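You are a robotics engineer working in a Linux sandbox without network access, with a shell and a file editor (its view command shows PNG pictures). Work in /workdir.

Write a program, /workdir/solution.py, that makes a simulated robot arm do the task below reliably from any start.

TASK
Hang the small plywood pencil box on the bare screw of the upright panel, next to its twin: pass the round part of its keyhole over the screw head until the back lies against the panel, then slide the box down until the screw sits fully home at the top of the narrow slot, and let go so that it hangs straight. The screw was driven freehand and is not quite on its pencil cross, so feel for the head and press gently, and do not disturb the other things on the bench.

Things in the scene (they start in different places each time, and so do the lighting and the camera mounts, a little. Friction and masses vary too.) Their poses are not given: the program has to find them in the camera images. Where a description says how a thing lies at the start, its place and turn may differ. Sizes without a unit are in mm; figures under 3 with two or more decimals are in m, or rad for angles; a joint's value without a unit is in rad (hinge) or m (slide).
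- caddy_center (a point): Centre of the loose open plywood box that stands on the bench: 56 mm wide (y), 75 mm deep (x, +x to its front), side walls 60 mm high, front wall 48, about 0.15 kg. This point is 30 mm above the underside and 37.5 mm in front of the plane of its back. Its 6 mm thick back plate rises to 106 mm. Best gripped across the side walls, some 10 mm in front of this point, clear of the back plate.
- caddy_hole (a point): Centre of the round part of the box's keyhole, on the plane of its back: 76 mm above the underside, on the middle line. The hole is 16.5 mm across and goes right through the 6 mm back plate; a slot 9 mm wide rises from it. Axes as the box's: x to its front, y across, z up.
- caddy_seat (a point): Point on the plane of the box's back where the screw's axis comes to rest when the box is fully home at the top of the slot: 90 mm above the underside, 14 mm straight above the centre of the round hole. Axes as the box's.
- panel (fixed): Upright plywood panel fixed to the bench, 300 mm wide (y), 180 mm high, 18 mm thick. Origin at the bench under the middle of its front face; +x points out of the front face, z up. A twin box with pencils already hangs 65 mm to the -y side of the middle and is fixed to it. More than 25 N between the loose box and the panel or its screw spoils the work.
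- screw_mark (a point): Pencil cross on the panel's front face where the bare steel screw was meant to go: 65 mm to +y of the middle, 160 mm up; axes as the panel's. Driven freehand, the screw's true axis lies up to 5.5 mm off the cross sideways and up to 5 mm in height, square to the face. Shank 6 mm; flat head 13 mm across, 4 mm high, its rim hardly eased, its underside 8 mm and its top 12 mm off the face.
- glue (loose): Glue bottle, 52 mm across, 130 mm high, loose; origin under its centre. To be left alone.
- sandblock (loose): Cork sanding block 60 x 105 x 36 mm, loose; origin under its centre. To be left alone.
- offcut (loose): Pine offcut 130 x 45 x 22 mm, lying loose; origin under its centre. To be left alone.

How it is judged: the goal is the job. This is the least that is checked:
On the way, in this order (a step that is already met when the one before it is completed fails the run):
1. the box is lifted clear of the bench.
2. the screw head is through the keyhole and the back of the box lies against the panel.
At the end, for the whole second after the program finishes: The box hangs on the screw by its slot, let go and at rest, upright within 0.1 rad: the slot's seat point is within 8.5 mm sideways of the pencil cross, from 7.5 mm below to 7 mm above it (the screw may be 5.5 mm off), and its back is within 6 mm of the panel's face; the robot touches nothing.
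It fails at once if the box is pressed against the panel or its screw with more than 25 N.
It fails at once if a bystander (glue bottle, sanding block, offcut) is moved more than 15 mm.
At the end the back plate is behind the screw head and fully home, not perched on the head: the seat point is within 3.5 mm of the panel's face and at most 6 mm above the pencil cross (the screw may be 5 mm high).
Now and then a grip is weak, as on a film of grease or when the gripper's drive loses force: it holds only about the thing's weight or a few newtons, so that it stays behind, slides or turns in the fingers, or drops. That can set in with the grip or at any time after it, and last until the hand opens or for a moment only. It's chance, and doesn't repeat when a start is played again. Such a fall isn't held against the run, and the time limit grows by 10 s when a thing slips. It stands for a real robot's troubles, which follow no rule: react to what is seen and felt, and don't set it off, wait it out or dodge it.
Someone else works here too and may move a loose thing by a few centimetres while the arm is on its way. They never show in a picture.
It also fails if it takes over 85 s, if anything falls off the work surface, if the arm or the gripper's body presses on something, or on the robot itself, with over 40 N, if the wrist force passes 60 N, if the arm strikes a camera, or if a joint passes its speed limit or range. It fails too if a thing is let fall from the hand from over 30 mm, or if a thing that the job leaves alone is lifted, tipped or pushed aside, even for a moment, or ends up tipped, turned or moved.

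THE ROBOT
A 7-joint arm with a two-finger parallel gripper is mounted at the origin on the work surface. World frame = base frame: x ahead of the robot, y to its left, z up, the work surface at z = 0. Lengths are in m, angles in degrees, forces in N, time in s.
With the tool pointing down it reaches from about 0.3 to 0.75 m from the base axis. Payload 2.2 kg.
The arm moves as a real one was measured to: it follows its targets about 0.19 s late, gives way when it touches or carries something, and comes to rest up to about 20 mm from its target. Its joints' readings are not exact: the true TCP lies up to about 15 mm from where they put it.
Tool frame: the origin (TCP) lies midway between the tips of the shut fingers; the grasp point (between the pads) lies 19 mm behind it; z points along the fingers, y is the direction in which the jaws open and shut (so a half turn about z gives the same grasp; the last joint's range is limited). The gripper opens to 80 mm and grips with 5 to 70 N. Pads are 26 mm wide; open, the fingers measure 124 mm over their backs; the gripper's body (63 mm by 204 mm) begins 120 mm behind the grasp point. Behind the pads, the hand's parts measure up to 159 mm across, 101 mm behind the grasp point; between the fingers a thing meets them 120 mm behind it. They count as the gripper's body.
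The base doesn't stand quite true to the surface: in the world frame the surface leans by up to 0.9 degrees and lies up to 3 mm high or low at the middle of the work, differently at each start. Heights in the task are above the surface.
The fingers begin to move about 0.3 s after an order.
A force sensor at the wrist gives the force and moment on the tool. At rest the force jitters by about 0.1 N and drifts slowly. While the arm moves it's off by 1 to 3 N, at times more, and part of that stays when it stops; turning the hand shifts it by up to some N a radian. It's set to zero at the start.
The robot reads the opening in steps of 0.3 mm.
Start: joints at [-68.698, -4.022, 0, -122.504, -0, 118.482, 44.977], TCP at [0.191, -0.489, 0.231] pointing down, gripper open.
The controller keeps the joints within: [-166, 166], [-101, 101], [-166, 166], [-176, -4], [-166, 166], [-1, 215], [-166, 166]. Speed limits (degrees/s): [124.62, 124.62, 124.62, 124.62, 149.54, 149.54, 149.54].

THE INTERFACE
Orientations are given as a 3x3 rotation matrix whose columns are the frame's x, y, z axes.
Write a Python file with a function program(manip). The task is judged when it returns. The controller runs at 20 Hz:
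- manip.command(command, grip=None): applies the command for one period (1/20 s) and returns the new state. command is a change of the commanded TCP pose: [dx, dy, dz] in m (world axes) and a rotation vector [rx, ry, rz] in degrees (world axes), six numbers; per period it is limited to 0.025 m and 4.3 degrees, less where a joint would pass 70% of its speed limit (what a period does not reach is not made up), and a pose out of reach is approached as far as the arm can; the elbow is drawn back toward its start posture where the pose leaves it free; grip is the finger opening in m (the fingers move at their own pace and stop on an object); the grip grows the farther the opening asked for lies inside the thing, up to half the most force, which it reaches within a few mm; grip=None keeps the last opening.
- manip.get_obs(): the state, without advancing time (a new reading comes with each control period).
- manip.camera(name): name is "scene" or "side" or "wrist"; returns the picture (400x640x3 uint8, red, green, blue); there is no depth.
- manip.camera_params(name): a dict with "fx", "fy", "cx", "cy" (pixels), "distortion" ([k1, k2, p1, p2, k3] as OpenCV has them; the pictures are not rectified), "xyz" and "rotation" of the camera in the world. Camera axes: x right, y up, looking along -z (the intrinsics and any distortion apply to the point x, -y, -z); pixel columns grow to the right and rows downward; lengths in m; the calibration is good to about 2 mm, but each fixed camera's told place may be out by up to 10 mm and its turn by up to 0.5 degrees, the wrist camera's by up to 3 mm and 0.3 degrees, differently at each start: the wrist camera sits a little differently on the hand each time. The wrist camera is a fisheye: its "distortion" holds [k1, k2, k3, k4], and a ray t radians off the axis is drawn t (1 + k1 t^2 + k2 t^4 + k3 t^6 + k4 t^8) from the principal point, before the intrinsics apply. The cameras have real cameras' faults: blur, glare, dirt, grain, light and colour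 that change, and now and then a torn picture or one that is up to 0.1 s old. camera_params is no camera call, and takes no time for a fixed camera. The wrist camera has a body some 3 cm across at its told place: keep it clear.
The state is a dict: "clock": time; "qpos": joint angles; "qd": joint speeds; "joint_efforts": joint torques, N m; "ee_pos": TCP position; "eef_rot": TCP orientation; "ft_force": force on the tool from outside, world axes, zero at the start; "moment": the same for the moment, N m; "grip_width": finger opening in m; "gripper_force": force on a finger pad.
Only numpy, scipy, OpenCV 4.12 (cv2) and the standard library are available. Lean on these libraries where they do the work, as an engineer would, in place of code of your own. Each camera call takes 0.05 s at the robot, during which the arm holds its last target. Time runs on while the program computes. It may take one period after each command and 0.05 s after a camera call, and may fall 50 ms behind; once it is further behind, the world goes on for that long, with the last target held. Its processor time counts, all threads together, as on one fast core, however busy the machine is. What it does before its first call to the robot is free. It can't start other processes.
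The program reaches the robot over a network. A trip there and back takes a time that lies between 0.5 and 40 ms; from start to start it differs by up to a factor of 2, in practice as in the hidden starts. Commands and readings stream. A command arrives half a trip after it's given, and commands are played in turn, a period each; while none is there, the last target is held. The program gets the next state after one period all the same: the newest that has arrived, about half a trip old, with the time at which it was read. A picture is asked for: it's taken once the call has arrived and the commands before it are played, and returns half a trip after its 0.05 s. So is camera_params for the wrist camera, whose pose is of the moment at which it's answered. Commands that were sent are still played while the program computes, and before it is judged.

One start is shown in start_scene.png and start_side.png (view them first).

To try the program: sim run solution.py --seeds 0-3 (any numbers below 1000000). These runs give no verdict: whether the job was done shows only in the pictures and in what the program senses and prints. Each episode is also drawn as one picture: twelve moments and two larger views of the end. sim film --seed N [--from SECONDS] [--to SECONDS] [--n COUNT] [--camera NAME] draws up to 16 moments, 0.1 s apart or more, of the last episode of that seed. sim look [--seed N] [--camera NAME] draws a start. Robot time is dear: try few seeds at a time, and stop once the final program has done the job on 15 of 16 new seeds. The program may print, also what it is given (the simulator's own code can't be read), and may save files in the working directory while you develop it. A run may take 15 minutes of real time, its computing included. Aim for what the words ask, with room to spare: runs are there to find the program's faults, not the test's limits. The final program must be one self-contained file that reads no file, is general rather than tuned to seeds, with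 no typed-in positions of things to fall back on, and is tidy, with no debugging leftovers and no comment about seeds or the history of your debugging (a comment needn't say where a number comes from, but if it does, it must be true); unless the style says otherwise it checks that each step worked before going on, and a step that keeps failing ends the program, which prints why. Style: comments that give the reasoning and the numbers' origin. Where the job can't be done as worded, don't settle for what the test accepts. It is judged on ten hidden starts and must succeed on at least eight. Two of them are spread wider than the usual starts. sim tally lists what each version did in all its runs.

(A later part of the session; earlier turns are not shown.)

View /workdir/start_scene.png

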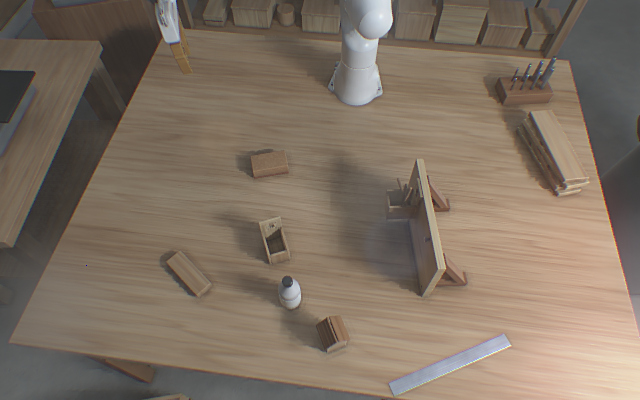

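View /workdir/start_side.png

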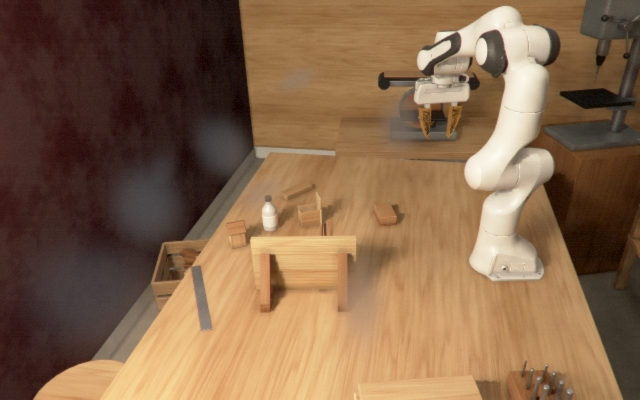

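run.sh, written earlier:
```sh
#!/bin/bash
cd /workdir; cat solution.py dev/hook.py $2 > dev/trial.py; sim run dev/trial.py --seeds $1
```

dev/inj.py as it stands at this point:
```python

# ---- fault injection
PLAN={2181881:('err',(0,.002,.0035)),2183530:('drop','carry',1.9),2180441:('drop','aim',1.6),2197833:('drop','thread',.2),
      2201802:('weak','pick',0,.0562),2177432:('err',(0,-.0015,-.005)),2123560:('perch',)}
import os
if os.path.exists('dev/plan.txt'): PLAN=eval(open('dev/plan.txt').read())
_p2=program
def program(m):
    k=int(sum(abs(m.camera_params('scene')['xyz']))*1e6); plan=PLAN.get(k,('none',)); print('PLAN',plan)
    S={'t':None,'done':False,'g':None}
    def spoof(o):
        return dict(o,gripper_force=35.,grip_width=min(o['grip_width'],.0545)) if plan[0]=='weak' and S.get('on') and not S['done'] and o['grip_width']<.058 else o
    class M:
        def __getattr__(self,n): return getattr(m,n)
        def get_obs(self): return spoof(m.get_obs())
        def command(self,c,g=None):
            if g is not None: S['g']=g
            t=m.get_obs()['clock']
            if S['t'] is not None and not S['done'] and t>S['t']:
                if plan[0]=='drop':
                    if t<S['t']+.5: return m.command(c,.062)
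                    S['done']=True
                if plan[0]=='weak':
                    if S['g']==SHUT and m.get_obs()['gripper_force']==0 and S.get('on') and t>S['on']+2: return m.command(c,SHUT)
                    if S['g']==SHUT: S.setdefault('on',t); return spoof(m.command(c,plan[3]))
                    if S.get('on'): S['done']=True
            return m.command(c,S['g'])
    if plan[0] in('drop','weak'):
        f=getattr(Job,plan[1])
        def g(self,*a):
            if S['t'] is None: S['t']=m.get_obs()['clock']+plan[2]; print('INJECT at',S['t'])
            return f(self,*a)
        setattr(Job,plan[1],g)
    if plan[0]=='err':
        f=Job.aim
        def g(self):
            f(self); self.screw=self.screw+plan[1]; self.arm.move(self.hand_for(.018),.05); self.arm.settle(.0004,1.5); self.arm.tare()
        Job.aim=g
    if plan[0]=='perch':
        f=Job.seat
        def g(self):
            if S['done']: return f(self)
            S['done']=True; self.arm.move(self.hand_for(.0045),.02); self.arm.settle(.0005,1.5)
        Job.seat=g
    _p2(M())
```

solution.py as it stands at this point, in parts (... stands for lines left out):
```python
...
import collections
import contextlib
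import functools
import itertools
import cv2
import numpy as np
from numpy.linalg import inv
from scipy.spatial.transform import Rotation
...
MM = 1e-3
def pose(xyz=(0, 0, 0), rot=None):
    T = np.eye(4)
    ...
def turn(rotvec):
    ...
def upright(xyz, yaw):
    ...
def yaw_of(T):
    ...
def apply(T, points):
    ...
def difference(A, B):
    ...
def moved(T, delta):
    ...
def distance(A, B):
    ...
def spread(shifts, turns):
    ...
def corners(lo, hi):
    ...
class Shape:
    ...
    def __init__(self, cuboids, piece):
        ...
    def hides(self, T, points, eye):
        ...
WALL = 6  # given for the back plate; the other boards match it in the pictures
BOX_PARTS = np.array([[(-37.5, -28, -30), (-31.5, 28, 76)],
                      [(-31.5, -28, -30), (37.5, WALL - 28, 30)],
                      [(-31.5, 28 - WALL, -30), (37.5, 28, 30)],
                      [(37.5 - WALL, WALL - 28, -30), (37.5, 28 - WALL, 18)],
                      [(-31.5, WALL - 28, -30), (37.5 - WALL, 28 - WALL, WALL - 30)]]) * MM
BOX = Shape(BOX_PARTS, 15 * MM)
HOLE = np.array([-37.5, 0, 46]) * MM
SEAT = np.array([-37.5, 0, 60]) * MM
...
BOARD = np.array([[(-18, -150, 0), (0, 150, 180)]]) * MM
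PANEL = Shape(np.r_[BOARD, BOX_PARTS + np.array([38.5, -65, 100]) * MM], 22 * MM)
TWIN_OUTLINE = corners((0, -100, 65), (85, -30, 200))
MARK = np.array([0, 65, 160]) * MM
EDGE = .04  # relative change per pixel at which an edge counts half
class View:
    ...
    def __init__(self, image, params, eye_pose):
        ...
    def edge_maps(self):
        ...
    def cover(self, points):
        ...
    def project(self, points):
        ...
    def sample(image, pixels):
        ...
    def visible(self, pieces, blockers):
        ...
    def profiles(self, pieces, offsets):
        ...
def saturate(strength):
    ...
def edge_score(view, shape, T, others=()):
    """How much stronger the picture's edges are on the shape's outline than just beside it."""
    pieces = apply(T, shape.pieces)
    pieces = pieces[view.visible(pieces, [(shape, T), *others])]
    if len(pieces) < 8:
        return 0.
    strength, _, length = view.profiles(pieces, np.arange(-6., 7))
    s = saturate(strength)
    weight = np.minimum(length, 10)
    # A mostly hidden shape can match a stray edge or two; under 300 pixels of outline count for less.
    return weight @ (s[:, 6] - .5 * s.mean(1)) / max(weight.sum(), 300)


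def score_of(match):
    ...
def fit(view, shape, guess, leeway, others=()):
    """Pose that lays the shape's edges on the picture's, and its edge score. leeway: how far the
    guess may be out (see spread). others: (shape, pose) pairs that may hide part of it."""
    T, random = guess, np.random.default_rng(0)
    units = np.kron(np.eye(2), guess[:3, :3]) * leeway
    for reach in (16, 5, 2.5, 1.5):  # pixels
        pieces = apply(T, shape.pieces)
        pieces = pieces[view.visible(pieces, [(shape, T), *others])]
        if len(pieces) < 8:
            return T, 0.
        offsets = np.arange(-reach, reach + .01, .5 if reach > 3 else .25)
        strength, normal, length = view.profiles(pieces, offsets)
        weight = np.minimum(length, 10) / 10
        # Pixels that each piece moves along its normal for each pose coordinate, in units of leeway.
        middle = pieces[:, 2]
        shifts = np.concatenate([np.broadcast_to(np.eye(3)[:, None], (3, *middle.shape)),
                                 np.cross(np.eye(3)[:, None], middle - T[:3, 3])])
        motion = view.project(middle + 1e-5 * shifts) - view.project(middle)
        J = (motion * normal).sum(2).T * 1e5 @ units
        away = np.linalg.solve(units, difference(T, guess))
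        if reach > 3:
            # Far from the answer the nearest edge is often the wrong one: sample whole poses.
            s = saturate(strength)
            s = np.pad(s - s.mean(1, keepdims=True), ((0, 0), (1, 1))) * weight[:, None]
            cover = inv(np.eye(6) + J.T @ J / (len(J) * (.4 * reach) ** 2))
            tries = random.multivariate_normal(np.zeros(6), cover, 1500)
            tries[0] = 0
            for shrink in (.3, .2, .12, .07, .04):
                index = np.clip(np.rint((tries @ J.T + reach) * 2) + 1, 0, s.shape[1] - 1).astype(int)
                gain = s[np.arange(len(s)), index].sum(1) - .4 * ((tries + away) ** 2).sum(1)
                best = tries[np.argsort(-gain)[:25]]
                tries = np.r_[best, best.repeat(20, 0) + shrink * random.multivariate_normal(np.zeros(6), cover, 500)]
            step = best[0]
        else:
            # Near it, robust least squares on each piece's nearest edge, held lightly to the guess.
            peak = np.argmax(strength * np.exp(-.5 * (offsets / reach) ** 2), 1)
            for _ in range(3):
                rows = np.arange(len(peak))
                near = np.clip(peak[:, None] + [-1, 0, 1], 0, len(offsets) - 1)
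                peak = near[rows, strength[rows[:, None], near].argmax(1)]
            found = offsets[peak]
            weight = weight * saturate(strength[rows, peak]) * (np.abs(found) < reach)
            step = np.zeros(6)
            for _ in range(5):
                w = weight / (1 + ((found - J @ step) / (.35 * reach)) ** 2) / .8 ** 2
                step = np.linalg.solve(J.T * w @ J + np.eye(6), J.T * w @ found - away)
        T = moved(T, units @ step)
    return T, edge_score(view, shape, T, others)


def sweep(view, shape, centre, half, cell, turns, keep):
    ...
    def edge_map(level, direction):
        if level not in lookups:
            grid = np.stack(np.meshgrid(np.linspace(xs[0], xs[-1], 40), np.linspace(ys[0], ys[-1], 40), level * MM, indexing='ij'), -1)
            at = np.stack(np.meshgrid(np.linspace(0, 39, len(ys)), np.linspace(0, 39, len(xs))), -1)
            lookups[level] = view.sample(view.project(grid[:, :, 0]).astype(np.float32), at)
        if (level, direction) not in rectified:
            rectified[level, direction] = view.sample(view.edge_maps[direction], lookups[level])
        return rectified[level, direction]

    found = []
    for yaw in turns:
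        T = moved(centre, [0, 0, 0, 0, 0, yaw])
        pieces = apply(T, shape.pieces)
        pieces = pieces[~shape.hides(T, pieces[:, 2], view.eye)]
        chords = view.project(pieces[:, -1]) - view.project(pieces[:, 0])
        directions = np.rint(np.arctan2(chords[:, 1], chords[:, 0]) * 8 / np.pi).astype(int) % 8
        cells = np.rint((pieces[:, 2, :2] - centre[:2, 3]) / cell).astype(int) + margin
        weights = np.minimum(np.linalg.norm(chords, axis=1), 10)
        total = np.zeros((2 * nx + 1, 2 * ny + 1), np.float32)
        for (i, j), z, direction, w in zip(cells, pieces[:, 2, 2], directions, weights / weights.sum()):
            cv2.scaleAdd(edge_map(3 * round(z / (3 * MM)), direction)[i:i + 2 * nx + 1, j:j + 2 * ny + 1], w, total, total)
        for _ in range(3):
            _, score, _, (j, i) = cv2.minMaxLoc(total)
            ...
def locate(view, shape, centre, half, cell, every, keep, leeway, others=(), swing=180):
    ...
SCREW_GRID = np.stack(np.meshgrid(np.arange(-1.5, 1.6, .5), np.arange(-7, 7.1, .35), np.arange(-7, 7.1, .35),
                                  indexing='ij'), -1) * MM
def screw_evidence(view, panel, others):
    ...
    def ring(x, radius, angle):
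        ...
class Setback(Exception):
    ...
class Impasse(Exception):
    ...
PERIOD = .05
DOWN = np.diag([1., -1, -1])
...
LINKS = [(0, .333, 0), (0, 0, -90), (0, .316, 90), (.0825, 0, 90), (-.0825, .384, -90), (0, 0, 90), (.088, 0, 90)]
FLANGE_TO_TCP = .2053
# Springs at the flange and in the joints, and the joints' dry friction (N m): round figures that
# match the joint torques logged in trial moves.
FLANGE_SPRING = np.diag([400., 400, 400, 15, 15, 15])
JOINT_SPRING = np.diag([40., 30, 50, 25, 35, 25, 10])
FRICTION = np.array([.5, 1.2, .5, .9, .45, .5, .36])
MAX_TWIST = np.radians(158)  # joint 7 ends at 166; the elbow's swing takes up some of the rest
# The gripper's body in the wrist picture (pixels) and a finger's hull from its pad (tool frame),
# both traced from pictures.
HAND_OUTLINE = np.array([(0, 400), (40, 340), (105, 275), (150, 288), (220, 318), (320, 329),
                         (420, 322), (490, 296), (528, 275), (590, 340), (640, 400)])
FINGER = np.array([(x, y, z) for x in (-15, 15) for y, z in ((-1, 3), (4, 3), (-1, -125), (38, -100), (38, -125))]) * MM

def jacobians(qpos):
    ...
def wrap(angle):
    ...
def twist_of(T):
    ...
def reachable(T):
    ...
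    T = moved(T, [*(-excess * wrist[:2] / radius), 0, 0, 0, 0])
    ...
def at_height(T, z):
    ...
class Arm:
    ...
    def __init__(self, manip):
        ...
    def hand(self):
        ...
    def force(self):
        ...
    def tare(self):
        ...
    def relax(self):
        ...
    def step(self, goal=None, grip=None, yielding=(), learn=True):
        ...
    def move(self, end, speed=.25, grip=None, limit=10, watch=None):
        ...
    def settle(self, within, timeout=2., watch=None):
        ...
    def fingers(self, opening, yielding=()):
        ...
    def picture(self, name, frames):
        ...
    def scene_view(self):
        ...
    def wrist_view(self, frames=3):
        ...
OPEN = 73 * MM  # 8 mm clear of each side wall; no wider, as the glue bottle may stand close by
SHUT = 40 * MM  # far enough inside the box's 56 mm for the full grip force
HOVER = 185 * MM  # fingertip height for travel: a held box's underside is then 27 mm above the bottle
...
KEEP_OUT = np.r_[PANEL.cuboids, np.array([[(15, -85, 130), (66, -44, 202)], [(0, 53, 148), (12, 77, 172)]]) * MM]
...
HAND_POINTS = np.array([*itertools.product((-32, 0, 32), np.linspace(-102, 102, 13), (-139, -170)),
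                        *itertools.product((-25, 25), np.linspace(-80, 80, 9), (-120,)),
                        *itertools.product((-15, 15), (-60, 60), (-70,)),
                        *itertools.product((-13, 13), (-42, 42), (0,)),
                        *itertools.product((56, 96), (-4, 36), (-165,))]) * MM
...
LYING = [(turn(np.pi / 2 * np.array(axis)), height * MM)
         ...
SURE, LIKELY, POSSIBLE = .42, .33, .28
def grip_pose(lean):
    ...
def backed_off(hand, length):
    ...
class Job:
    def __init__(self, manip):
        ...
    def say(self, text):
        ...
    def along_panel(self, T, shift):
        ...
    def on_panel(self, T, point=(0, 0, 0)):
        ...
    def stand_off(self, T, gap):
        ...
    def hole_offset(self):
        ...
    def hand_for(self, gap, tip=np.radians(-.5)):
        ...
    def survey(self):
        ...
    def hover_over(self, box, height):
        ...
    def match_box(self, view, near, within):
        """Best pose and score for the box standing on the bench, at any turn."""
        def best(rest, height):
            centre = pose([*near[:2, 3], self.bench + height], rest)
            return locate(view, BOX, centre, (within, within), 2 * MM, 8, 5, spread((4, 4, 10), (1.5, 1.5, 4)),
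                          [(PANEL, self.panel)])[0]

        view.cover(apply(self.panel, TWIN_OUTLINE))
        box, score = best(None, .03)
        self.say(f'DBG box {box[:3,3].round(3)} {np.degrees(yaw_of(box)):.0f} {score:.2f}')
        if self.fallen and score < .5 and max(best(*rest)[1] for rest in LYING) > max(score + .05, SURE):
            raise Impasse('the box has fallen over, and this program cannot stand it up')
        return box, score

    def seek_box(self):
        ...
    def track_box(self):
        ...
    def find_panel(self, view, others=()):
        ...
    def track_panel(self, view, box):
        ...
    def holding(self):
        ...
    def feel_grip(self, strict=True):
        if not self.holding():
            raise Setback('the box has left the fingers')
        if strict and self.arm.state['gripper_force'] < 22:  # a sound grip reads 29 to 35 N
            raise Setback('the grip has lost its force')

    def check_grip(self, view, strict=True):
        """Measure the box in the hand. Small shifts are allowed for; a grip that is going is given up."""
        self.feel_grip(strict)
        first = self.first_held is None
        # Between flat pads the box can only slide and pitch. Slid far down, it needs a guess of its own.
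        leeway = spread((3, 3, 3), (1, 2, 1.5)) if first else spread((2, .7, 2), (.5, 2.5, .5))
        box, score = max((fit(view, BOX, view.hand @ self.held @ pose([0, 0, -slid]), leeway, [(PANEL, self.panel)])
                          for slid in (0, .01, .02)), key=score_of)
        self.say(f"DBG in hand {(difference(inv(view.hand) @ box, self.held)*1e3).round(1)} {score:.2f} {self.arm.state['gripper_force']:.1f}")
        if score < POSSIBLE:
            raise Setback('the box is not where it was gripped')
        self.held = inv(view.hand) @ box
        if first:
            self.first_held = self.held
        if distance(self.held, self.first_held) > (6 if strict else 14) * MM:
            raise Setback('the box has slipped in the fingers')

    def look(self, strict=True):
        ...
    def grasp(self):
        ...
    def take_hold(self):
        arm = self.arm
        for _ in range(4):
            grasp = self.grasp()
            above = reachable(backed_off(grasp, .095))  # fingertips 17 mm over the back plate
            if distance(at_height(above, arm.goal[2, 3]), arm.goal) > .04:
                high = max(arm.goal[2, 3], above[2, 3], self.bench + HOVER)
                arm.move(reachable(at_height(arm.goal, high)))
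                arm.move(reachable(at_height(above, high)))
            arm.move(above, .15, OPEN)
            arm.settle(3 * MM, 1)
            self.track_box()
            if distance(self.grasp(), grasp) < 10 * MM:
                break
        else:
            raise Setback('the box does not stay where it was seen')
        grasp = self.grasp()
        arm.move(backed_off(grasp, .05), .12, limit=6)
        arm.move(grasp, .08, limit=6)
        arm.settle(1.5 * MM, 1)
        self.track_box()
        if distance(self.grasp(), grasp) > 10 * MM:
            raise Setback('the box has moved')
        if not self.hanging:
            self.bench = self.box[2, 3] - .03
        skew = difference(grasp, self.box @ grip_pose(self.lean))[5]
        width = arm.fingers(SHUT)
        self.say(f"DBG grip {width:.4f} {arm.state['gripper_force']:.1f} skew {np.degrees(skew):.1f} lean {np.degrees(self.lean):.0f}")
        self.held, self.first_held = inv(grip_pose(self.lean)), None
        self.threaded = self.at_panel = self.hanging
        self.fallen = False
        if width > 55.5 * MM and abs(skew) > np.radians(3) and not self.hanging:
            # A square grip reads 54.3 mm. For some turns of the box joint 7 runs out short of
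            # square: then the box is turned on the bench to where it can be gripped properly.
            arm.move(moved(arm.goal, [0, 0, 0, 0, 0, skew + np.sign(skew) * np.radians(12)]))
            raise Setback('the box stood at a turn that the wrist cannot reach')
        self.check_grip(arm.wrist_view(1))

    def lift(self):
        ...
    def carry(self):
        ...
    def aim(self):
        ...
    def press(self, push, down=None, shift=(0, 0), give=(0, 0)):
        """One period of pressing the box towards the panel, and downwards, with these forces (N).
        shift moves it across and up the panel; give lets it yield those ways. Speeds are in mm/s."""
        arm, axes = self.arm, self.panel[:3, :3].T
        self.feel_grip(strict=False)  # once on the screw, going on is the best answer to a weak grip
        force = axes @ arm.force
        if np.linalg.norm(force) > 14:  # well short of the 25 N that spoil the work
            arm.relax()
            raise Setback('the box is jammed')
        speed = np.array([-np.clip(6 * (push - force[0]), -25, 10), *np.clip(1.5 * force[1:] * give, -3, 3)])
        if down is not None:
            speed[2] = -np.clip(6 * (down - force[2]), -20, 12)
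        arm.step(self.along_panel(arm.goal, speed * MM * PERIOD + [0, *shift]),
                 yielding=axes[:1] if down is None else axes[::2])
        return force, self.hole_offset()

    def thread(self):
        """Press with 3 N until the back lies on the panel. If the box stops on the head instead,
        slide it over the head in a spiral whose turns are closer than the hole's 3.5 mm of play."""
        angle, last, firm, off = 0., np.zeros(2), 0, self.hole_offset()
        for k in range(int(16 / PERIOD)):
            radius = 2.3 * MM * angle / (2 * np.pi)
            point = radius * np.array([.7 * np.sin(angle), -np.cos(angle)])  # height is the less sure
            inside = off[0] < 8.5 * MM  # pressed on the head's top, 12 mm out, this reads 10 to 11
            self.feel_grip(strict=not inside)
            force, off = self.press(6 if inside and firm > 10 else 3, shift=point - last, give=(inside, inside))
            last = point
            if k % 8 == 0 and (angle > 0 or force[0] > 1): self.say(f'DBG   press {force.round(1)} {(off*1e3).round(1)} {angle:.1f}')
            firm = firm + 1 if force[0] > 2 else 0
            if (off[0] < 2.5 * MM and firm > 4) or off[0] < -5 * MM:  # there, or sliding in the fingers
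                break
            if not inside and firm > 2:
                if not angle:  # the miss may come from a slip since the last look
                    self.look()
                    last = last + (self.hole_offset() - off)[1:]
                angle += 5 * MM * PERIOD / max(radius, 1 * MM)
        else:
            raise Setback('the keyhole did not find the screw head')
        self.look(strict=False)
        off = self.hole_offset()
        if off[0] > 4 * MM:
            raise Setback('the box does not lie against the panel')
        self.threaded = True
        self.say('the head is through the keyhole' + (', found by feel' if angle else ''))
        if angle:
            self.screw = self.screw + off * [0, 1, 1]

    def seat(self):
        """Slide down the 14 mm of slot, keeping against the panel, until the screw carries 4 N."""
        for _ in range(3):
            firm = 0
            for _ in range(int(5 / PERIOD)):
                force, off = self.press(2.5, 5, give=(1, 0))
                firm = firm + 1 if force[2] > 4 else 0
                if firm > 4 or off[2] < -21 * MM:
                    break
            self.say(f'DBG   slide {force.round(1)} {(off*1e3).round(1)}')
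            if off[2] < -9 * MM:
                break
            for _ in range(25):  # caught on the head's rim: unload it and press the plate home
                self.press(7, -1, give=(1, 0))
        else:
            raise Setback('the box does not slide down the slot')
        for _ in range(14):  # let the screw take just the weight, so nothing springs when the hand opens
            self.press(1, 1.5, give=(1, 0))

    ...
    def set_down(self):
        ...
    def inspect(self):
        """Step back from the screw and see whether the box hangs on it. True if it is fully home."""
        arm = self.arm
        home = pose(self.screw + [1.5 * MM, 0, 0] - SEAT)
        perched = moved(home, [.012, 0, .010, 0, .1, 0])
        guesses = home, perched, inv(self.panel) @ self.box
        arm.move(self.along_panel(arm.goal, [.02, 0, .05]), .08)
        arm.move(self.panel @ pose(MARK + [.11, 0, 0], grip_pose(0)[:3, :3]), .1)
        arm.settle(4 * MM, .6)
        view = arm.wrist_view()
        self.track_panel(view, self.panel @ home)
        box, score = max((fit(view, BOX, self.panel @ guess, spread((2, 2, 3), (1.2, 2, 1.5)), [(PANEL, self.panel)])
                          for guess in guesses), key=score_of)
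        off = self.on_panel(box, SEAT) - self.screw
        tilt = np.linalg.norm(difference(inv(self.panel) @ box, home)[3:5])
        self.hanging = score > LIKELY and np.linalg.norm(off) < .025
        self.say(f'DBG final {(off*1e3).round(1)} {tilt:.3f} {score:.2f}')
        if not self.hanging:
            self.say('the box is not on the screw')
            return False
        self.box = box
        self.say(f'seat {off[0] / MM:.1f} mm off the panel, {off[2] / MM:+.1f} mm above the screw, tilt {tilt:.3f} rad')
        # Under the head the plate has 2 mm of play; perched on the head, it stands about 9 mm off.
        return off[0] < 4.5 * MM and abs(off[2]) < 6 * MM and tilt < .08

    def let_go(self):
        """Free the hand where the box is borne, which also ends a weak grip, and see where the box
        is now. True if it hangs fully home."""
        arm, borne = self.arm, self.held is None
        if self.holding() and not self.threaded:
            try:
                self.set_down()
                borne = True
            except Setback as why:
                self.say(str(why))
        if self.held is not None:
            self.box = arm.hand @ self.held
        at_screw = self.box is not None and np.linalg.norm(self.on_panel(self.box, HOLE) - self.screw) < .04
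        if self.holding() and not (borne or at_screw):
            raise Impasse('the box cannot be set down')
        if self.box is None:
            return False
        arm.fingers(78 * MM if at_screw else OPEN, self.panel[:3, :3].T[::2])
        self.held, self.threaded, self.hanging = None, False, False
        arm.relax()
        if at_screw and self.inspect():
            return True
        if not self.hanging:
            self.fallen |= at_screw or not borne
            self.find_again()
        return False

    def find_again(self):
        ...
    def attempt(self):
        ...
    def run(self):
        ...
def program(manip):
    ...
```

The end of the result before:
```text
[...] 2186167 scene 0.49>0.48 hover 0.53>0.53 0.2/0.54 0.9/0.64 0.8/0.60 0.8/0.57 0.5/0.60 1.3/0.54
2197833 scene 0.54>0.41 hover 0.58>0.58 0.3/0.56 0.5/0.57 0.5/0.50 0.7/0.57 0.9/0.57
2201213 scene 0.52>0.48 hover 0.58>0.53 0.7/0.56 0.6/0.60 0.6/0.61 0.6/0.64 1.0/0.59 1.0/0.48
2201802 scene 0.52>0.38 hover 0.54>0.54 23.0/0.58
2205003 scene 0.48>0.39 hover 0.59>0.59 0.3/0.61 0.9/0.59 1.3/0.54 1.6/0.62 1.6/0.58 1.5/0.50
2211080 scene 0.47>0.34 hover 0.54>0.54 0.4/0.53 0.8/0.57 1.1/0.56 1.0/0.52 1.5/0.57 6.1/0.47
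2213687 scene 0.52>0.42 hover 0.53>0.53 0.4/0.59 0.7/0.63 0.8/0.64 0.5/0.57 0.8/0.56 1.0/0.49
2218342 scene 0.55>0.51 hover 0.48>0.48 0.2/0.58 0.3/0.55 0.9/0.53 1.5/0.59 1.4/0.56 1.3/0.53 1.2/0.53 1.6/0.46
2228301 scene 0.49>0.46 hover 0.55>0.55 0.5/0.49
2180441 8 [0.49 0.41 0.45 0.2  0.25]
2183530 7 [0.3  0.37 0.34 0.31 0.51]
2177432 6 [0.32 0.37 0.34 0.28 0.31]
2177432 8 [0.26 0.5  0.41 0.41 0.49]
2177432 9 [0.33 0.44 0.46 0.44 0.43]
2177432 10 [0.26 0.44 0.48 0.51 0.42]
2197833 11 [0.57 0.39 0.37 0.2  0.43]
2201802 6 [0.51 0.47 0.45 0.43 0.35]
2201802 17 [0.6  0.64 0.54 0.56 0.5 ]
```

```bash
cd /workdir; python3 - <<'E'
s=open('solution.py').read()
def rep(a,b):
    global s
    assert s.count(a)==1,(a,s.count(a)); s=s.replace(a,b)
rep("under 300 pixels","under 200 pixels");rep("max(weight.sum(), 300)","max(weight.sum(), 200)")
old=s[s.index("        # Between flat pads"):s.index("        self.say(f\"DBG in hand")]
rep(old,'''        # Between flat pads the box can only slide and pitch.
        leeway = spread((3, 3, 3), (1, 2, 1.5)) if first else spread((2.5, .7, 2.5), (.5, 2.5, .5))
        guess, others = view.hand @ self.held, [(PANEL, self.panel)]
        box, score = fit(view, BOX, guess, leeway, others)
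        if score < SURE:  # slid far down, it needs a guess of its own
            slid = max((fit(view, BOX, guess @ pose([0, 0, -drop]), leeway, others) for drop in (.01, .02)), key=score_of)
            if slid[1] > score + .1:
                box, score = slid
''')
rep("self.fallen and score < .5 and","self.fallen and score < SURE + .03 and")
rep('''        for _ in range(3):
            firm = 0
''','''        start = self.hole_offset()[2]
        for _ in range(3):
            firm = 0
''')
rep("if firm > 4 or off[2] < -21 * MM:","if firm > 4 or off[2] - start < -21 * MM:  # home, or sliding in the fingers")
rep("if off[2] < -9 * MM:","if min(off[2], off[2] - start) < -9 * MM:  # the rim would have stopped it within 4 mm")
open('solution.py','w').write(s)
s=open('dev/inj.py').read()
s=s.replace("gripper_force=35.,","gripper_force=plan[4],")
open('dev/inj.py','w').write(s)
E
python3 - <<'E'
import re
t=open('/workdir/log1.txt').read(); print(re.findall(r'key (\d+)',t))
E
echo "{2211080:('weak','carry',.4,.05605,12.),2228301:('weak','carry',2.2,.0561,12.),2178595:('weak','aim',4.,.05605,12.),2165523:('weak','thread',0,.05605,35.),2205003:('weak','seat',0,.0561,35.),2201213:('err',(0,-.003,.004))}" > dev/plan.txt
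(time dev/run.sh 100-105 dev/inj.py) > log3.txt 2>&1; grep -v "DBG panel\|DBG track\|DBG hole\|drawn\|DBG screw" log3.txt | cut -c1-190
```

```text
['2211080', '2228301', '2178595', '2165523', '2205003', '2201213', '2146811', '2213687']
seed 100: ran (45.26 s, 1.27 s of it while the program computed)
  peaks (forces smoothed over 0.04 s; joint_speed as a share of its limit): {'wrist_N': 4.37, 'joint_speed': 0.4}
  printed:
    PLAN ('weak', 'carry', 0.4, 0.05605, 12.0)
    key 2211080
      0.7 s  DBG scene panel [ 0.537  0.082 -0.001] -102 0.51 box [ 0.528 -0.198  0.03 ] 167 0.47
      0.7 s  DBG scene panel [ 0.537  0.082 -0.001] -102 0.51 box [ 0.703 -0.321  0.03 ] 80 0.32
      0.7 s  DBG scene panel [ 0.537  0.082 -0.001] -102 0.51 box [ 0.372 -0.123  0.03 ] 89 0.32
      3.5 s  DBG box [ 0.538 -0.207  0.034] 166 0.54
      8.8 s  DBG grip 0.0543 35.0 skew 0.2 lean 0
      8.9 s  DBG in hand [-1.  -0.7 -0.5  4.4  5.6  4. ] 0.53 35.0
     10.1 s  DBG in hand [ 0.1 -0.   0.1  0.6  1.1  0.7] 0.53 35.0
     10.1 s  the box is lifted
    INJECT at 10.450000000000001
     10.6 s  the grip has lost its force
     16.4 s  DBG box [ 0.537 -0.208  0.034] 166 0.54
     21.7 s  DBG grip 0.0543 35.0 skew 0.5 lean 0
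     21.8 s  DBG in hand [-0.5 -0.7 -1.7 -3.   4.5  4.8] 0.54 35.0
     23.0 s  DBG in hand [ 0.2  0.  -0.2  0.3  0.8  0.5] 0.56 35.0
     23.0 s  the box is lifted
     26.5 s  DBG in hand [ 0.7  0.  -0.6 -1.3  3.3 -3.3] 0.55 35.0
     29.3 s  DBG in hand [-0.   0.1  0.3  1.4  1.9 -2.6] 0.54 35.0
     31.3 s  DBG in hand [ 0.  -0.1 -0.3  0.3 -1.9  1.1] 0.52 35.0
     33.1 s  DBG in hand [-0.3 -0.   0.3  0.1 -2.2  0.9] 0.50 35.0
     37.4 s  DBG   press [ 2.   0.2 -0.3] [-1.1  0.7 -0.4] 0.0
     37.8 s  DBG in hand [-0.2 -0.1  0.1 -1.4  4.1 -0.7] 0.55 35.0
     37.8 s  the head is through the keyhole
     39.8 s  DBG   slide [ 2.9 -1.3  4.4] [ -0.3   0.9 -16.1]
     43.9 s  DBG final [ 1.9  1.2 -1.9] 0.015 0.53
     43.9 s  seat 1.9 mm off the panel, -1.9 mm above the screw, tilt 0.015 rad
     43.9 s  done: the box hangs on the screw
seed 101: ran (61.83 s, 2.62 s of it while the program computed)
  peaks (forces smoothed over 0.04 s; joint_speed as a share of its limit): {'wrist_N': 5.44, 'joint_speed': 0.46}
  printed:
    PLAN ('weak', 'carry', 2.2, 0.0561, 12.0)
    key 2228301
      1.9 s  DBG scene panel [ 0.46   0.173 -0.001] -83 0.56 box [ 0.555 -0.129  0.03 ] 77 0.49
      1.9 s  DBG scene panel [ 0.46   0.173 -0.001] -83 0.56 box [ 0.559 -0.192  0.03 ] 180 0.31
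      1.9 s  DBG scene panel [ 0.46   0.173 -0.001] -83 0.56 box [ 0.484 -0.145  0.03 ] -160 0.31
      1.9 s  DBG scene panel [ 0.46   0.173 -0.001] -83 0.56 box [ 0.74  -0.091  0.03 ] 15 0.27
      5.3 s  DBG box [ 0.563 -0.138  0.032] 78 0.55
     10.6 s  DBG grip 0.0546 34.9 skew 0.3 lean 0
     10.6 s  DBG in hand [-2.  -0.3 -0.6 17.2 -0.1  5. ] 0.46 34.9
     11.8 s  DBG in hand [ 0.1  0.  -0.1  2.8  0.9  1.1] 0.50 34.9
     11.8 s  the box is lifted
    INJECT at 14.008299999999998
     14.1 s  the grip has lost its force
     21.3 s  DBG box [ 0.561 -0.136  0.034] 79 0.58
     26.6 s  DBG grip 0.0543 35.0 skew 0.2 lean 0
     26.6 s  DBG in hand [-1.8 -0.1 -1.2 10.7  2.1 -6.8] 0.47 35.0
     26.8 s  the grip has lost its force
     31.3 s  DBG box [ 0.563 -0.135  0.032] 78 0.56
     36.6 s  DBG grip 0.0540 35.0 skew 0.1 lean 0
     36.7 s  DBG in hand [-2.  -0.1 -1.5  8.9  1.5  2.4] 0.47 35.0
     37.9 s  DBG in hand [ 0.3  0.1 -0.5  3.1  1.2 -2.1] 0.48 35.0
     37.9 s  the box is lifted
     43.4 s  DBG in hand [ 0.2 -0.2  0.4  1.6 -2.9 -1.3] 0.62 35.0
     46.2 s  DBG in hand [ 0.1 -0.  -0.8  2.5 -2.3 -0.2] 0.59 35.0
     48.3 s  DBG in hand [ 0.  -0.   0.4 -1.2  2.6  0.4] 0.64 35.0
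     50.1 s  DBG in hand [-0.1  0.   0.1 -0.4 -0.6 -0.4] 0.53 35.0
     54.4 s  DBG   press [ 2.4  0.1 -0.6] [-1.1  0.2 -0.2] 0.0
     54.8 s  DBG in hand [-0.3  0.   0.7  0.7  6.5  0.6] 0.59 35.0
     54.8 s  the head is through the keyhole
     56.6 s  DBG   slide [ 2.8 -1.6  5.4] [ -0.9   0.8 -14.8]
     60.5 s  DBG final [ 2.1  0.4 -1.8] 0.015 0.62
     60.5 s  seat 2.1 mm off the panel, -1.8 mm above the screw, tilt 0.015 rad
     60.5 s  done: the box hangs on the screw
seed 102: ran (55.01 s, 2.03 s of it while the program computed)
  peaks (forces smoothed over 0.04 s; joint_speed as a share of its limit): {'wrist_N': 8.52, 'joint_speed': 0.45}; upsets: ['caddy was moved 26 mm at 3.6 s']
  printed:
    PLAN ('weak', 'aim', 4.0, 0.05605, 12.0)
    key 2178595
      1.2 s  DBG scene panel [0.453 0.295 0.   ] -92 0.52 box [ 0.466 -0.208  0.03 ] -60 0.57
      1.2 s  DBG scene panel [0.453 0.295 0.   ] -92 0.52 box [ 0.433 -0.15   0.03 ] -161 0.41
      1.2 s  DBG scene panel [0.453 0.295 0.   ] -92 0.52 box [ 0.701 -0.362  0.03 ] 32 0.39
      5.9 s  DBG box [ 0.452 -0.214  0.028] -58 0.48
     11.2 s  DBG grip 0.0543 35.0 skew -0.3 lean 0
     11.3 s  DBG in hand [ 4.  -0.4  0.6 -0.9  5.7 -2.6] 0.42 35.0
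     12.5 s  DBG in hand [ 0.1  0.  -0.2 -0.4  0.1 -0. ] 0.44 35.0
     12.5 s  the box is lifted
     16.3 s  DBG in hand [-0.  -0.3 -0.1  0.8 -1.4 -0.6] 0.52 35.0
    INJECT at 21.0083
     19.5 s  DBG in hand [ 0.   0.1 -0.5  2.1  0.2 -0.7] 0.36 35.0
     21.1 s  the grip has lost its force
     26.9 s  DBG box [0.555 0.181 0.034] -112 0.56
     33.1 s  DBG grip 0.0543 35.0 skew -0.5 lean 0
     33.2 s  DBG in hand [ 1.2 -0.6  0.7 10.1  8.7 -1.6] 0.58 35.0
     34.3 s  DBG in hand [ 0.1 -0.1  0.1  0.   1.3 -0.8] 0.59 34.9
     34.3 s  the box is lifted
     37.2 s  DBG in hand [ 0.1 -0.1  0.1  4.7 -0.9 -2.5] 0.53 34.9
     40.2 s  DBG in hand [ 0.1  0.1 -0.9  2.  -0.1  0.4] 0.39 34.9
     42.2 s  DBG in hand [ 0.  -0.1  0.2  2.  -1.6 -0.9] 0.58 34.9
     43.6 s  DBG in hand [ 0.3 -0.1 -0.1  1.9  3.1  0.1] 0.47 34.9
     46.7 s  DBG   press [ 1.1 -0.1  0.2] [-0.3 -0.3 -0.2] 0.0
     47.1 s  DBG   press [ 2.1 -0.  -0. ] [-0.5 -0.2 -0.3] 0.0
     47.4 s  DBG in hand [ 0.3  0.  -0.1  0.7  6.3 -1.3] 0.47 34.9
     47.4 s  the head is through the keyhole
     49.5 s  DBG   slide [ 3.2 -1.   5.1] [ -1.2   0.2 -13.9]
     53.6 s  DBG final [ 2.1 -0.9 -1.6] 0.047 0.55
     53.6 s  seat 2.1 mm off the panel, -1.6 mm above the screw, tilt 0.047 rad
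     53.6 s  done: the box hangs on the screw
seed 103: ran (63.28 s, 3.27 s of it while the program computed)
  peaks (forces smoothed over 0.04 s; joint_speed as a share of its limit): {'wrist_N': 4.78, 'joint_speed': 0.37}; upsets: ['caddy was moved 18 mm at 2.2 s']
  printed:
    PLAN ('weak', 'thread', 0, 0.05605, 35.0)
    key 2165523
      1.4 s  DBG scene panel [ 0.411  0.124 -0.001] -74 0.53 box [ 0.427 -0.315  0.03 ] 131 0.49
      1.4 s  DBG scene panel [ 0.411  0.124 -0.001] -74 0.53 box [ 0.704 -0.305  0.03 ] 43 0.42
      3.8 s  DBG box [ 0.432 -0.336  0.031] 137 0.54
      9.0 s  DBG grip 0.0543 35.0 skew 0.4 lean 0
      9.1 s  DBG in hand [-1.4  0.9  0.2  4.9  3.6 10. ] 0.57 35.0
     10.3 s  DBG in hand [-0.1  0.  -0.1  0.8 -2.   1.3] 0.61 35.0
     10.3 s  the box is lifted
     14.8 s  DBG in hand [ 0.5  0.1 -0.1  1.8  0.2 -4.1] 0.61 35.0
     18.1 s  DBG in hand [ 0.1 -0.  -0.1  0.5  1.  -0.7] 0.60 35.0
     20.2 s  DBG in hand [-0.1  0.   0.1  0.6 -1.9 -0.9] 0.54 35.0
     21.9 s  DBG in hand [-0.1 -0.1  0.3 -0.4  1.5 -1.4] 0.60 35.0
    INJECT at 23.625
     26.2 s  the box has left the fingers
     29.6 s  DBG final [-3.8  2.3 17.8] 0.016 0.20
     29.6 s  the box is not on the screw
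     31.6 s  DBG box [0.492 0.075 0.037] -70 0.44
     40.4 s  DBG grip 0.0540 35.0 skew 0.1 lean 30
     40.5 s  DBG in hand [ 3.4  1.2  1.7 -4.1  0.5 -1.9] 0.63 35.0
     41.6 s  DBG in hand [ 0.  -0.  -0.  -0.4  0.8 -0.3] 0.63 30.4
     41.6 s  the box is lifted
     44.7 s  DBG in hand [ 0.   0.   0.1  0.  -3.6 -0.5] 0.59 30.4
     47.2 s  DBG in hand [-0.1  0.   0.2  0.3 -1.9 -0.1] 0.59 30.4
     48.5 s  DBG in hand [-0.1 -0.   0.  -0.7 -0.5 -0.1] 0.60 30.4
     49.9 s  DBG in hand [-0.2  0.   0.6  1.4 -2.6 -0.6] 0.58 30.4
     54.2 s  DBG   press [2.1 0.  0.5] [-0.5  0.1 -0.3] 0.0
     54.5 s  DBG in hand [-0.1  0.  -0.4  3.3 11.5 -2.1] 0.61 30.4
     54.5 s  the head is through the keyhole
     57.5 s  DBG   slide [ 2.8 -0.8  5.7] [ -6.7  -0.7 -18.1]
     61.9 s  DBG final [ 2.4 -0.6  0.4] 0.021 0.45
     61.9 s  seat 2.4 mm off the panel, +0.4 mm above the screw, tilt 0.021 rad
     61.9 s  done: the box hangs on the screw
seed 104: ran (33.92 s, 0.96 s of it while the program computed)
  peaks (forces smoothed over 0.04 s; joint_speed as a share of its limit): {'wrist_N': 3.51, 'joint_speed': 0.39}
  printed:
    PLAN ('weak', 'seat', 0, 0.0561, 35.0)
    key 2205003
      0.7 s  DBG scene panel [0.601 0.254 0.   ] -99 0.53 box [ 0.542 -0.182  0.031] 117 0.48
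      0.7 s  DBG scene panel [0.601 0.254 0.   ] -99 0.53 box [ 0.714 -0.323  0.03 ] 43 0.40
      3.5 s  DBG box [ 0.549 -0.193  0.034] 118 0.58
      8.8 s  DBG grip 0.0543 35.0 skew 0.1 lean 0
      8.8 s  DBG in hand [-2.5 -1.1 -0.9  6.1 -0.4  5.2] 0.57 35.0
     10.0 s  DBG in hand [ 0.3  0.  -0.2  1.3  2.6 -0.3] 0.61 35.0
     10.0 s  the box is lifted
     14.8 s  DBG in hand [ 0.5  0.  -0.2  1.1  0.4 -3.2] 0.59 35.0
     17.6 s  DBG in hand [-0.2  0.  -0.7  1.9 -2.6 -3.9] 0.55 35.0
     19.6 s  DBG in hand [ 0.1 -0.1  0.7  0.6 -0.1 -1.1] 0.60 35.0
     21.4 s  DBG in hand [ 0.8  0.1 -0.8  0.6 11.1 -0.5] 0.54 35.0
     23.4 s  DBG   press [ 1.5 -0.1  0.2] [10.3  0.3 -0.2] 0.0
     23.8 s  DBG   press [ 2.3  0.2 -0.4] [10.1  0.3 -0.2] 0.0
     24.0 s  DBG in hand [-1.  -0.1  1.1 -0.3 -9.3 -0.4] 0.61 35.0
     24.4 s  DBG   press [ 1.3 -0.1 -0.5] [10.3  0.3 -0.1] 2.0
     24.8 s  DBG   press [-0.1  0.2 -0. ] [2.2 0.9 1.8] 2.0
     25.2 s  DBG   press [ 1.1 -0.2  0.1] [-0.2  1.2  0.1] 2.0
     25.6 s  DBG   press [ 2.   0.4 -0.6] [-0.3  1.1  0.1] 2.0
     26.0 s  DBG in hand [-0.4 -0.   0.6  1.3  4.9 -0.1] 0.61 35.0
     26.0 s  the head is through the keyhole, found by feel
    INJECT at 26.0167
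     28.3 s  DBG   slide [ 1.7 -0.1  4.1] [-15.8  -0.4 -14.1]
     32.6 s  DBG final [ 2.4 -1.6  0.9] 0.037 0.61
     32.6 s  seat 2.4 mm off the panel, +0.9 mm above the screw, tilt 0.037 rad
     32.6 s  done: the box hangs on the screw
seed 105: ran (43.97 s, 0.82 s of it while the program computed)
  peaks (forces smoothed over 0.04 s; joint_speed as a share of its limit): {'wrist_N': 4.76, 'joint_speed': 0.49}; upsets: ['caddy was moved 29 mm at 4.4 s']
  printed:
    PLAN ('err', (0, -0.003, 0.004))
    key 2201213
      0.7 s  DBG scene panel [0.44  0.262 0.002] -85 0.57 box [ 0.518 -0.258  0.03 ] -1 0.52
      0.7 s  DBG scene panel [0.44  0.262 0.002] -85 0.57 box [ 0.586 -0.247  0.03 ] -159 0.32
      0.7 s  DBG scene panel [0.44  0.262 0.002] -85 0.57 box [ 0.449 -0.268  0.03 ] -162 0.25
      6.0 s  DBG box [ 0.561 -0.239  0.038] -3 0.58
     11.8 s  DBG grip 0.0540 35.0 skew -0.0 lean 0
     11.9 s  DBG in hand [ 0.9  2.4  0.6  8.6 -3.2 -3.9] 0.58 35.0
     13.1 s  DBG in hand [-0.4 -0.1  0.5  0.3 -3.1  1.1] 0.56 35.0
     13.1 s  the box is lifted
     16.9 s  DBG in hand [ 0.1 -0.2  0.2  1.5  4.1 -2.8] 0.59 35.0
     19.9 s  DBG in hand [ 0.1  0.  -0.6  0.1 -0.3 -0.6] 0.57 35.0
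     21.8 s  DBG in hand [ 0.1  0.   0.3  1.3 -0.5 -1.7] 0.62 35.0
     23.6 s  DBG in hand [ 0.9  0.1 -0.8  0.8  9.6 -2.6] 0.56 35.0
     28.5 s  DBG in hand [-0.6 -0.1  0.5 -0.1 -2.6 -1.3] 0.55 35.0
     28.5 s  DBG   press [ 2.4 -0.4  0.1] [11.3  0.2 -1.8] 0.2
     28.9 s  DBG   press [ 2.5 -0.4 -0.3] [11.3  0.4 -1. ] 2.2
     29.3 s  DBG   press [ 2.9 -0.1 -0.6] [11.3  0.4 -0.6] 4.0
     29.7 s  DBG   press [ 2.9 -0.  -0.7] [11.3  0.5 -0.1] 5.2
     30.1 s  DBG   press [ 2.8  0.5 -0.1] [11.3  0.4 -0.2] 6.2
     30.5 s  DBG   press [2.9 0.  0.3] [11.3 -0.  -0.6] 7.0
     30.9 s  DBG   press [ 2.8 -0.6  0.4] [11.3 -0.  -1.1] 7.8
     31.3 s  DBG   press [ 2.9 -0.6 -0.3] [11.3  0.8 -0.6] 8.4
     31.7 s  DBG   press [ 3.2 -0.6 -0.5] [11.3  2.1  0.6] 9.1
     32.1 s  DBG   press [ 3.1  0.1 -0.6] [11.4  1.8  2.9] 9.6
     32.5 s  DBG   press [ 3.1  0.6 -0.4] [11.4  0.5  4.4] 10.2
     32.9 s  DBG   press [3.  0.5 0.6] [11.3 -1.8  3.3] 10.7
     33.3 s  DBG   press [2.7 0.3 0.8] [11.3 -3.9  0.7] 11.2
     33.7 s  DBG   press [ 2.7 -0.1  0.8] [11.2 -3.7 -1.1] 11.7
     34.1 s  DBG   press [ 2.8 -0.4  0.6] [11.2 -2.8 -4.2] 12.2
     34.5 s  DBG   press [ 2.9 -0.3  0.5] [11.2 -2.1 -5.2] 12.6
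     34.9 s  DBG   press [ 3.3 -0.6  0.1] [11.1  0.2 -5.9] 13.0
     35.3 s  DBG   press [ 0.5 -0.2 -0.9] [ 7.9  2.6 -2.8] 13.4
     35.7 s  DBG   press [ 0.5 -0.1  0.1] [-0.3  3.9 -2.7] 13.4
     36.1 s  DBG   press [ 2.7  0.6 -0.5] [-0.3  3.8 -3.3] 13.4
     36.4 s  DBG in hand [-0.4  0.   0.3 -0.9  2.2 -0.3] 0.56 35.0
     36.4 s  the head is through the keyhole, found by feel
     38.6 s  DBG   slide [ 2.9 -1.3  5.4] [ -0.8  -0.1 -16.3]
     42.7 s  DBG final [ 2.2  0.1 -1.9] 0.021 0.59
     42.7 s  seat 2.2 mm off the panel, -1.9 mm above the screw, tilt 0.021 rad
     42.7 s  done: the box hangs on the screw
6 run

real	4m18.882s
user	0m0.108s
sys	0m0.031s
```

```bash
cd /workdir; python3 - <<'E'
s=open('solution.py').read()
def rep(a,b):
    global s
    assert s.count(a)==1,(a,s.count(a)); s=s.replace(a,b)
rep("< 22:  # a sound grip reads 29 to 35 N","< 32:  # a sound grip reads a steady 35 N")
rep("self.check_grip(arm.wrist_view(1))","self.check_grip(arm.wrist_view(1), strict=not self.hanging)")
rep("np.radians(158)","np.radians(160)")
rep('''        if down is not None:
            speed[2]''','''        if self.hole_offset()[0] < -5 * MM:  # the box is sliding in the fingers: keep them off the panel
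            speed[0] = max(speed[0], 0)
        if down is not None:
            speed[2]''')
rep("radius = 2.3 * MM","radius = 1.8 * MM");rep("[.7 * np.sin","[.8 * np.sin");rep("int(16 / PERIOD)","int(18 / PERIOD)")
old=s[s.index("        grasp = self.grasp()\n        arm.move(backed_off(grasp, .05)"):s.index("        if not self.hanging:\n            self.bench")]
rep(old,'''        # Go down in two stages with a look after each: the arm drifts some 3 mm over the way.
        for short, speed in ((.045, .12), (0, .08)):
            grasp = self.grasp()
            skew = difference(grasp, self.box @ grip_pose(self.lean))[5]
            arm.move(backed_off(grasp, short), speed, OPEN if abs(skew) < np.radians(5) else WIDEST, limit=6)
            arm.settle(2 * MM, .8)
            self.track_box()
        if distance(self.grasp(), grasp) > 10 * MM:
            raise Setback('the box has moved')
''')
rep("        skew = difference(grasp, self.box @ grip_pose(self.lean))[5]\n        width","        width")
rep("SHUT = 40","WIDEST = 80 * MM\nSHUT = 40")
rep("78 * MM if at_screw","WIDEST if at_screw")
rep("self.held, self.threaded, self.hanging = None, False, False","self.held, self.threaded, self.hanging = None, False, at_screw")
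open('solution.py','w').write(s)
s=open('dev/inj.py').read()
s=s.replace("    _p2(M())","""    if plan[0]=='twist':
        global MAX_TWIST; MAX_TWIST=np.radians(plan[1])
    if plan[0]=='decoy':
        f=Job.survey
        def g(self): p=f(self); return p[1:2]+p[:1]
        Job.survey=g
    _p2(M())""")
open('dev/inj.py','w').write(s)
E
echo "{2112030:('twist',150),2186167:('err',(0,0,-.0033)),2185100:('decoy',)}" > dev/plan.txt
(time dev/run.sh 6-8 dev/inj.py) > log4.txt 2>&1; grep -v "DBG panel\|DBG hole\|drawn\|DBG screw\|in hand" log4.txt | cut -c1-190
```

```text
seed 6: ran (59.08 s, 1.84 s of it while the program computed)
  peaks (forces smoothed over 0.04 s; joint_speed as a share of its limit): {'wrist_N': 6.89, 'joint_speed': 0.53}
  printed:
    PLAN ('decoy',)
    key 2185100
      1.2 s  DBG scene panel [0.465 0.248 0.001] -90 0.51 box [ 0.532 -0.226  0.03 ] -128 0.54
      1.2 s  DBG scene panel [0.465 0.248 0.001] -90 0.51 box [ 0.716 -0.331  0.03 ] 31 0.28
      1.2 s  DBG scene panel [0.465 0.248 0.001] -90 0.51 box [ 0.437 -0.153  0.03 ] 77 0.28
      1.2 s  DBG scene panel [0.465 0.248 0.001] -90 0.51 box [ 0.747 -0.111  0.03 ] 179 0.24
      4.6 s  DBG box [ 0.704 -0.361  0.029] -146 0.24
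      9.2 s  DBG box [ 0.537 -0.237  0.04 ] -127 0.47
     10.8 s  DBG track [-0.7  0.8 -0.  -2.4  0.2 -9.2] 0.47
     12.4 s  DBG track [ 0.6  2.   1.4 -3.1 -6.   3.2] 0.51
     14.1 s  DBG track [0.  1.5 0.2 5.3 4.5 5.2] 0.54
     14.8 s  DBG grip 0.0540 35.0 skew 0.0 lean 0
     15.2 s  the grip has lost its force
     19.8 s  DBG box [ 0.538 -0.238  0.043] -127 0.47
     21.2 s  DBG track [  0.3   0.4   0.5 -14.4  -3.3  -6.9] 0.49
     22.6 s  DBG track [-0.5  2.3 -0.6 -5.6 -2.4  6.5] 0.50
     24.4 s  DBG track [-0.8  0.8 -1.9  3.1  7.8  4.1] 0.55
     25.1 s  DBG grip 0.0538 35.0 skew 0.0 lean 0
     25.2 s  the grip has lost its force
     29.6 s  DBG box [ 0.539 -0.239  0.043] -128 0.47
     31.6 s  DBG track [-0.3  2.  -1.  -8.1 -3.6  1.2] 0.47
     33.2 s  DBG track [ 0.1  1.5 -0.1 -0.8  0.3  5.5] 0.50
     35.0 s  DBG track [-1.   0.3 -2.3 -2.   7.2 -5.4] 0.57
     35.7 s  DBG grip 0.0538 35.0 skew 0.0 lean 0
     36.9 s  the box is lifted
     51.2 s  DBG   press [ 2.  -0.2  0.2] [-1.1  0.4 -0.5] 0.0
     51.7 s  the head is through the keyhole
     53.6 s  DBG   slide [ 2.9 -1.2  4.5] [  0.   -0.2 -15.5]
     57.7 s  DBG final [ 2.2  0.4 -0.9] 0.017 0.58
     57.7 s  seat 2.2 mm off the panel, -0.9 mm above the screw, tilt 0.017 rad
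     57.7 s  done: the box hangs on the screw
seed 7: ran (46.57 s, 1.7 s of it while the program computed)
  peaks (forces smoothed over 0.04 s; joint_speed as a share of its limit): {'wrist_N': 4.39, 'joint_speed': 0.5}
  printed:
    PLAN ('twist', 150)
    key 2112030
      1.4 s  DBG scene panel [ 0.482  0.217 -0.001] -95 0.56 box [ 0.464 -0.078  0.03 ] 22 0.45
      1.4 s  DBG scene panel [ 0.482  0.217 -0.001] -95 0.56 box [ 0.67  -0.327  0.03 ] 40 0.40
      6.9 s  DBG box [ 0.487 -0.093  0.035] 23 0.53
      8.6 s  DBG track [-2.7  2.   0.5 -2.  -0.6  9.9] 0.54
     10.1 s  DBG track [-0.9  1.5  1.7 -3.4  0.5  1.2] 0.53
     11.6 s  DBG track [-0.7  1.  -0.4 -2.5 -0.4  7.5] 0.46
     12.4 s  DBG grip 0.0582 32.0 skew -19.2 lean 0
     13.2 s  the box stood at a turn that the wrist cannot reach
     17.5 s  DBG box [ 0.483 -0.096  0.039] -16 0.53
     19.5 s  DBG track [-0.4  1.8 -0.6  4.5 -8.9 12.2] 0.54
     21.2 s  DBG track [-0.4  2.3 -1.2 15.4 -3.7  6.4] 0.53
     22.8 s  DBG track [-0.9  0.3 -0.5 -0.5 -0.1 -4.6] 0.51
     23.5 s  DBG grip 0.0540 35.0 skew 0.0 lean 0
     24.7 s  the box is lifted
     38.9 s  DBG   press [ 2.1  0.6 -0.5] [-1.2  0.4 -0.2] 0.0
     39.3 s  the head is through the keyhole
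     41.1 s  DBG   slide [ 2.8 -1.   4.4] [ -0.2   0.1 -15. ]
     45.3 s  DBG final [ 2.2  0.2 -1.4] 0.015 0.58
     45.3 s  seat 2.2 mm off the panel, -1.4 mm above the screw, tilt 0.015 rad
     45.3 s  done: the box hangs on the screw
seed 8: ran (39.68 s, 1.22 s of it while the program computed)
  peaks (forces smoothed over 0.04 s; joint_speed as a share of its limit): {'wrist_N': 4.77, 'joint_speed': 0.39}; upsets: ['caddy was moved 16 mm at 4.4 s']
  printed:
    PLAN ('err', (0, 0, -0.0033))
    key 2186167
      1.1 s  DBG scene panel [ 0.507  0.149 -0.   ] -77 0.54 box [ 0.505 -0.216  0.03 ] -49 0.50
      1.1 s  DBG scene panel [ 0.507  0.149 -0.   ] -77 0.54 box [ 0.469 -0.156  0.03 ] -160 0.29
      1.1 s  DBG scene panel [ 0.507  0.149 -0.   ] -77 0.54 box [ 0.698 -0.382  0.03 ] 32 0.27
      5.7 s  DBG box [ 0.514 -0.214  0.035] -49 0.53
      7.3 s  DBG track [ -1.4   3.3   0.3 -10.    7.4  -2.6] 0.50
      8.8 s  DBG track [-0.4  1.9  1.1  6.   2.3  9.2] 0.54
     10.6 s  DBG track [-0.4  1.4  0.1 -5.3  2.6 -4.9] 0.55
     11.3 s  DBG grip 0.0540 35.0 skew 0.0 lean 0
     12.5 s  the box is lifted
     27.5 s  DBG   press [ 1.9 -0.4 -0.5] [10.6 -0.2  0.1] 0.0
     28.1 s  DBG   press [ 2.4 -0.3 -0.6] [11.6 -0.2 -0.4] 1.2
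     28.5 s  DBG   press [ 2.7 -0.4 -0.7] [11.5 -0.1 -0.3] 3.2
     28.9 s  DBG   press [ 2.9 -0.4 -0.7] [11.4 -0.1 -0.3] 5.0
     29.3 s  DBG   press [ 2.8 -0.7  0.2] [11.3  0.  -0.6] 6.2
     29.7 s  DBG   press [ 2.9 -0.5  0.2] [11.2  0.5 -1. ] 7.3
     30.1 s  DBG   press [ 3.1 -0.7 -0.3] [11.3  1.8 -1. ] 8.2
     30.5 s  DBG   press [ 3.  -0.4 -0.4] [11.4  3.   0.2] 9.0
     30.9 s  DBG   press [ 2.8  0.4 -1.1] [11.3  2.3  2.2] 9.8
     31.3 s  DBG   press [-0.1  0.3 -0. ] [ 3.2 -0.3  3.8] 10.1
     31.7 s  DBG   press [0.8 0.3 0.1] [-0.1 -1.9  2.7] 10.1
     32.1 s  DBG   press [ 2.8 -0.5  0.3] [-0.3 -1.8  2.7] 10.1
     32.3 s  the head is through the keyhole, found by feel
     34.5 s  DBG   slide [ 2.6 -0.9  5.5] [ -0.2   0.9 -13.1]
     38.3 s  DBG final [2.2 2.1 0.7] 0.017 0.48
     38.3 s  seat 2.2 mm off the panel, +0.7 mm above the screw, tilt 0.017 rad
     38.3 s  done: the box hangs on the screw
3 run

real	2m51.720s
user	0m0.088s
sys	0m0.021s
```

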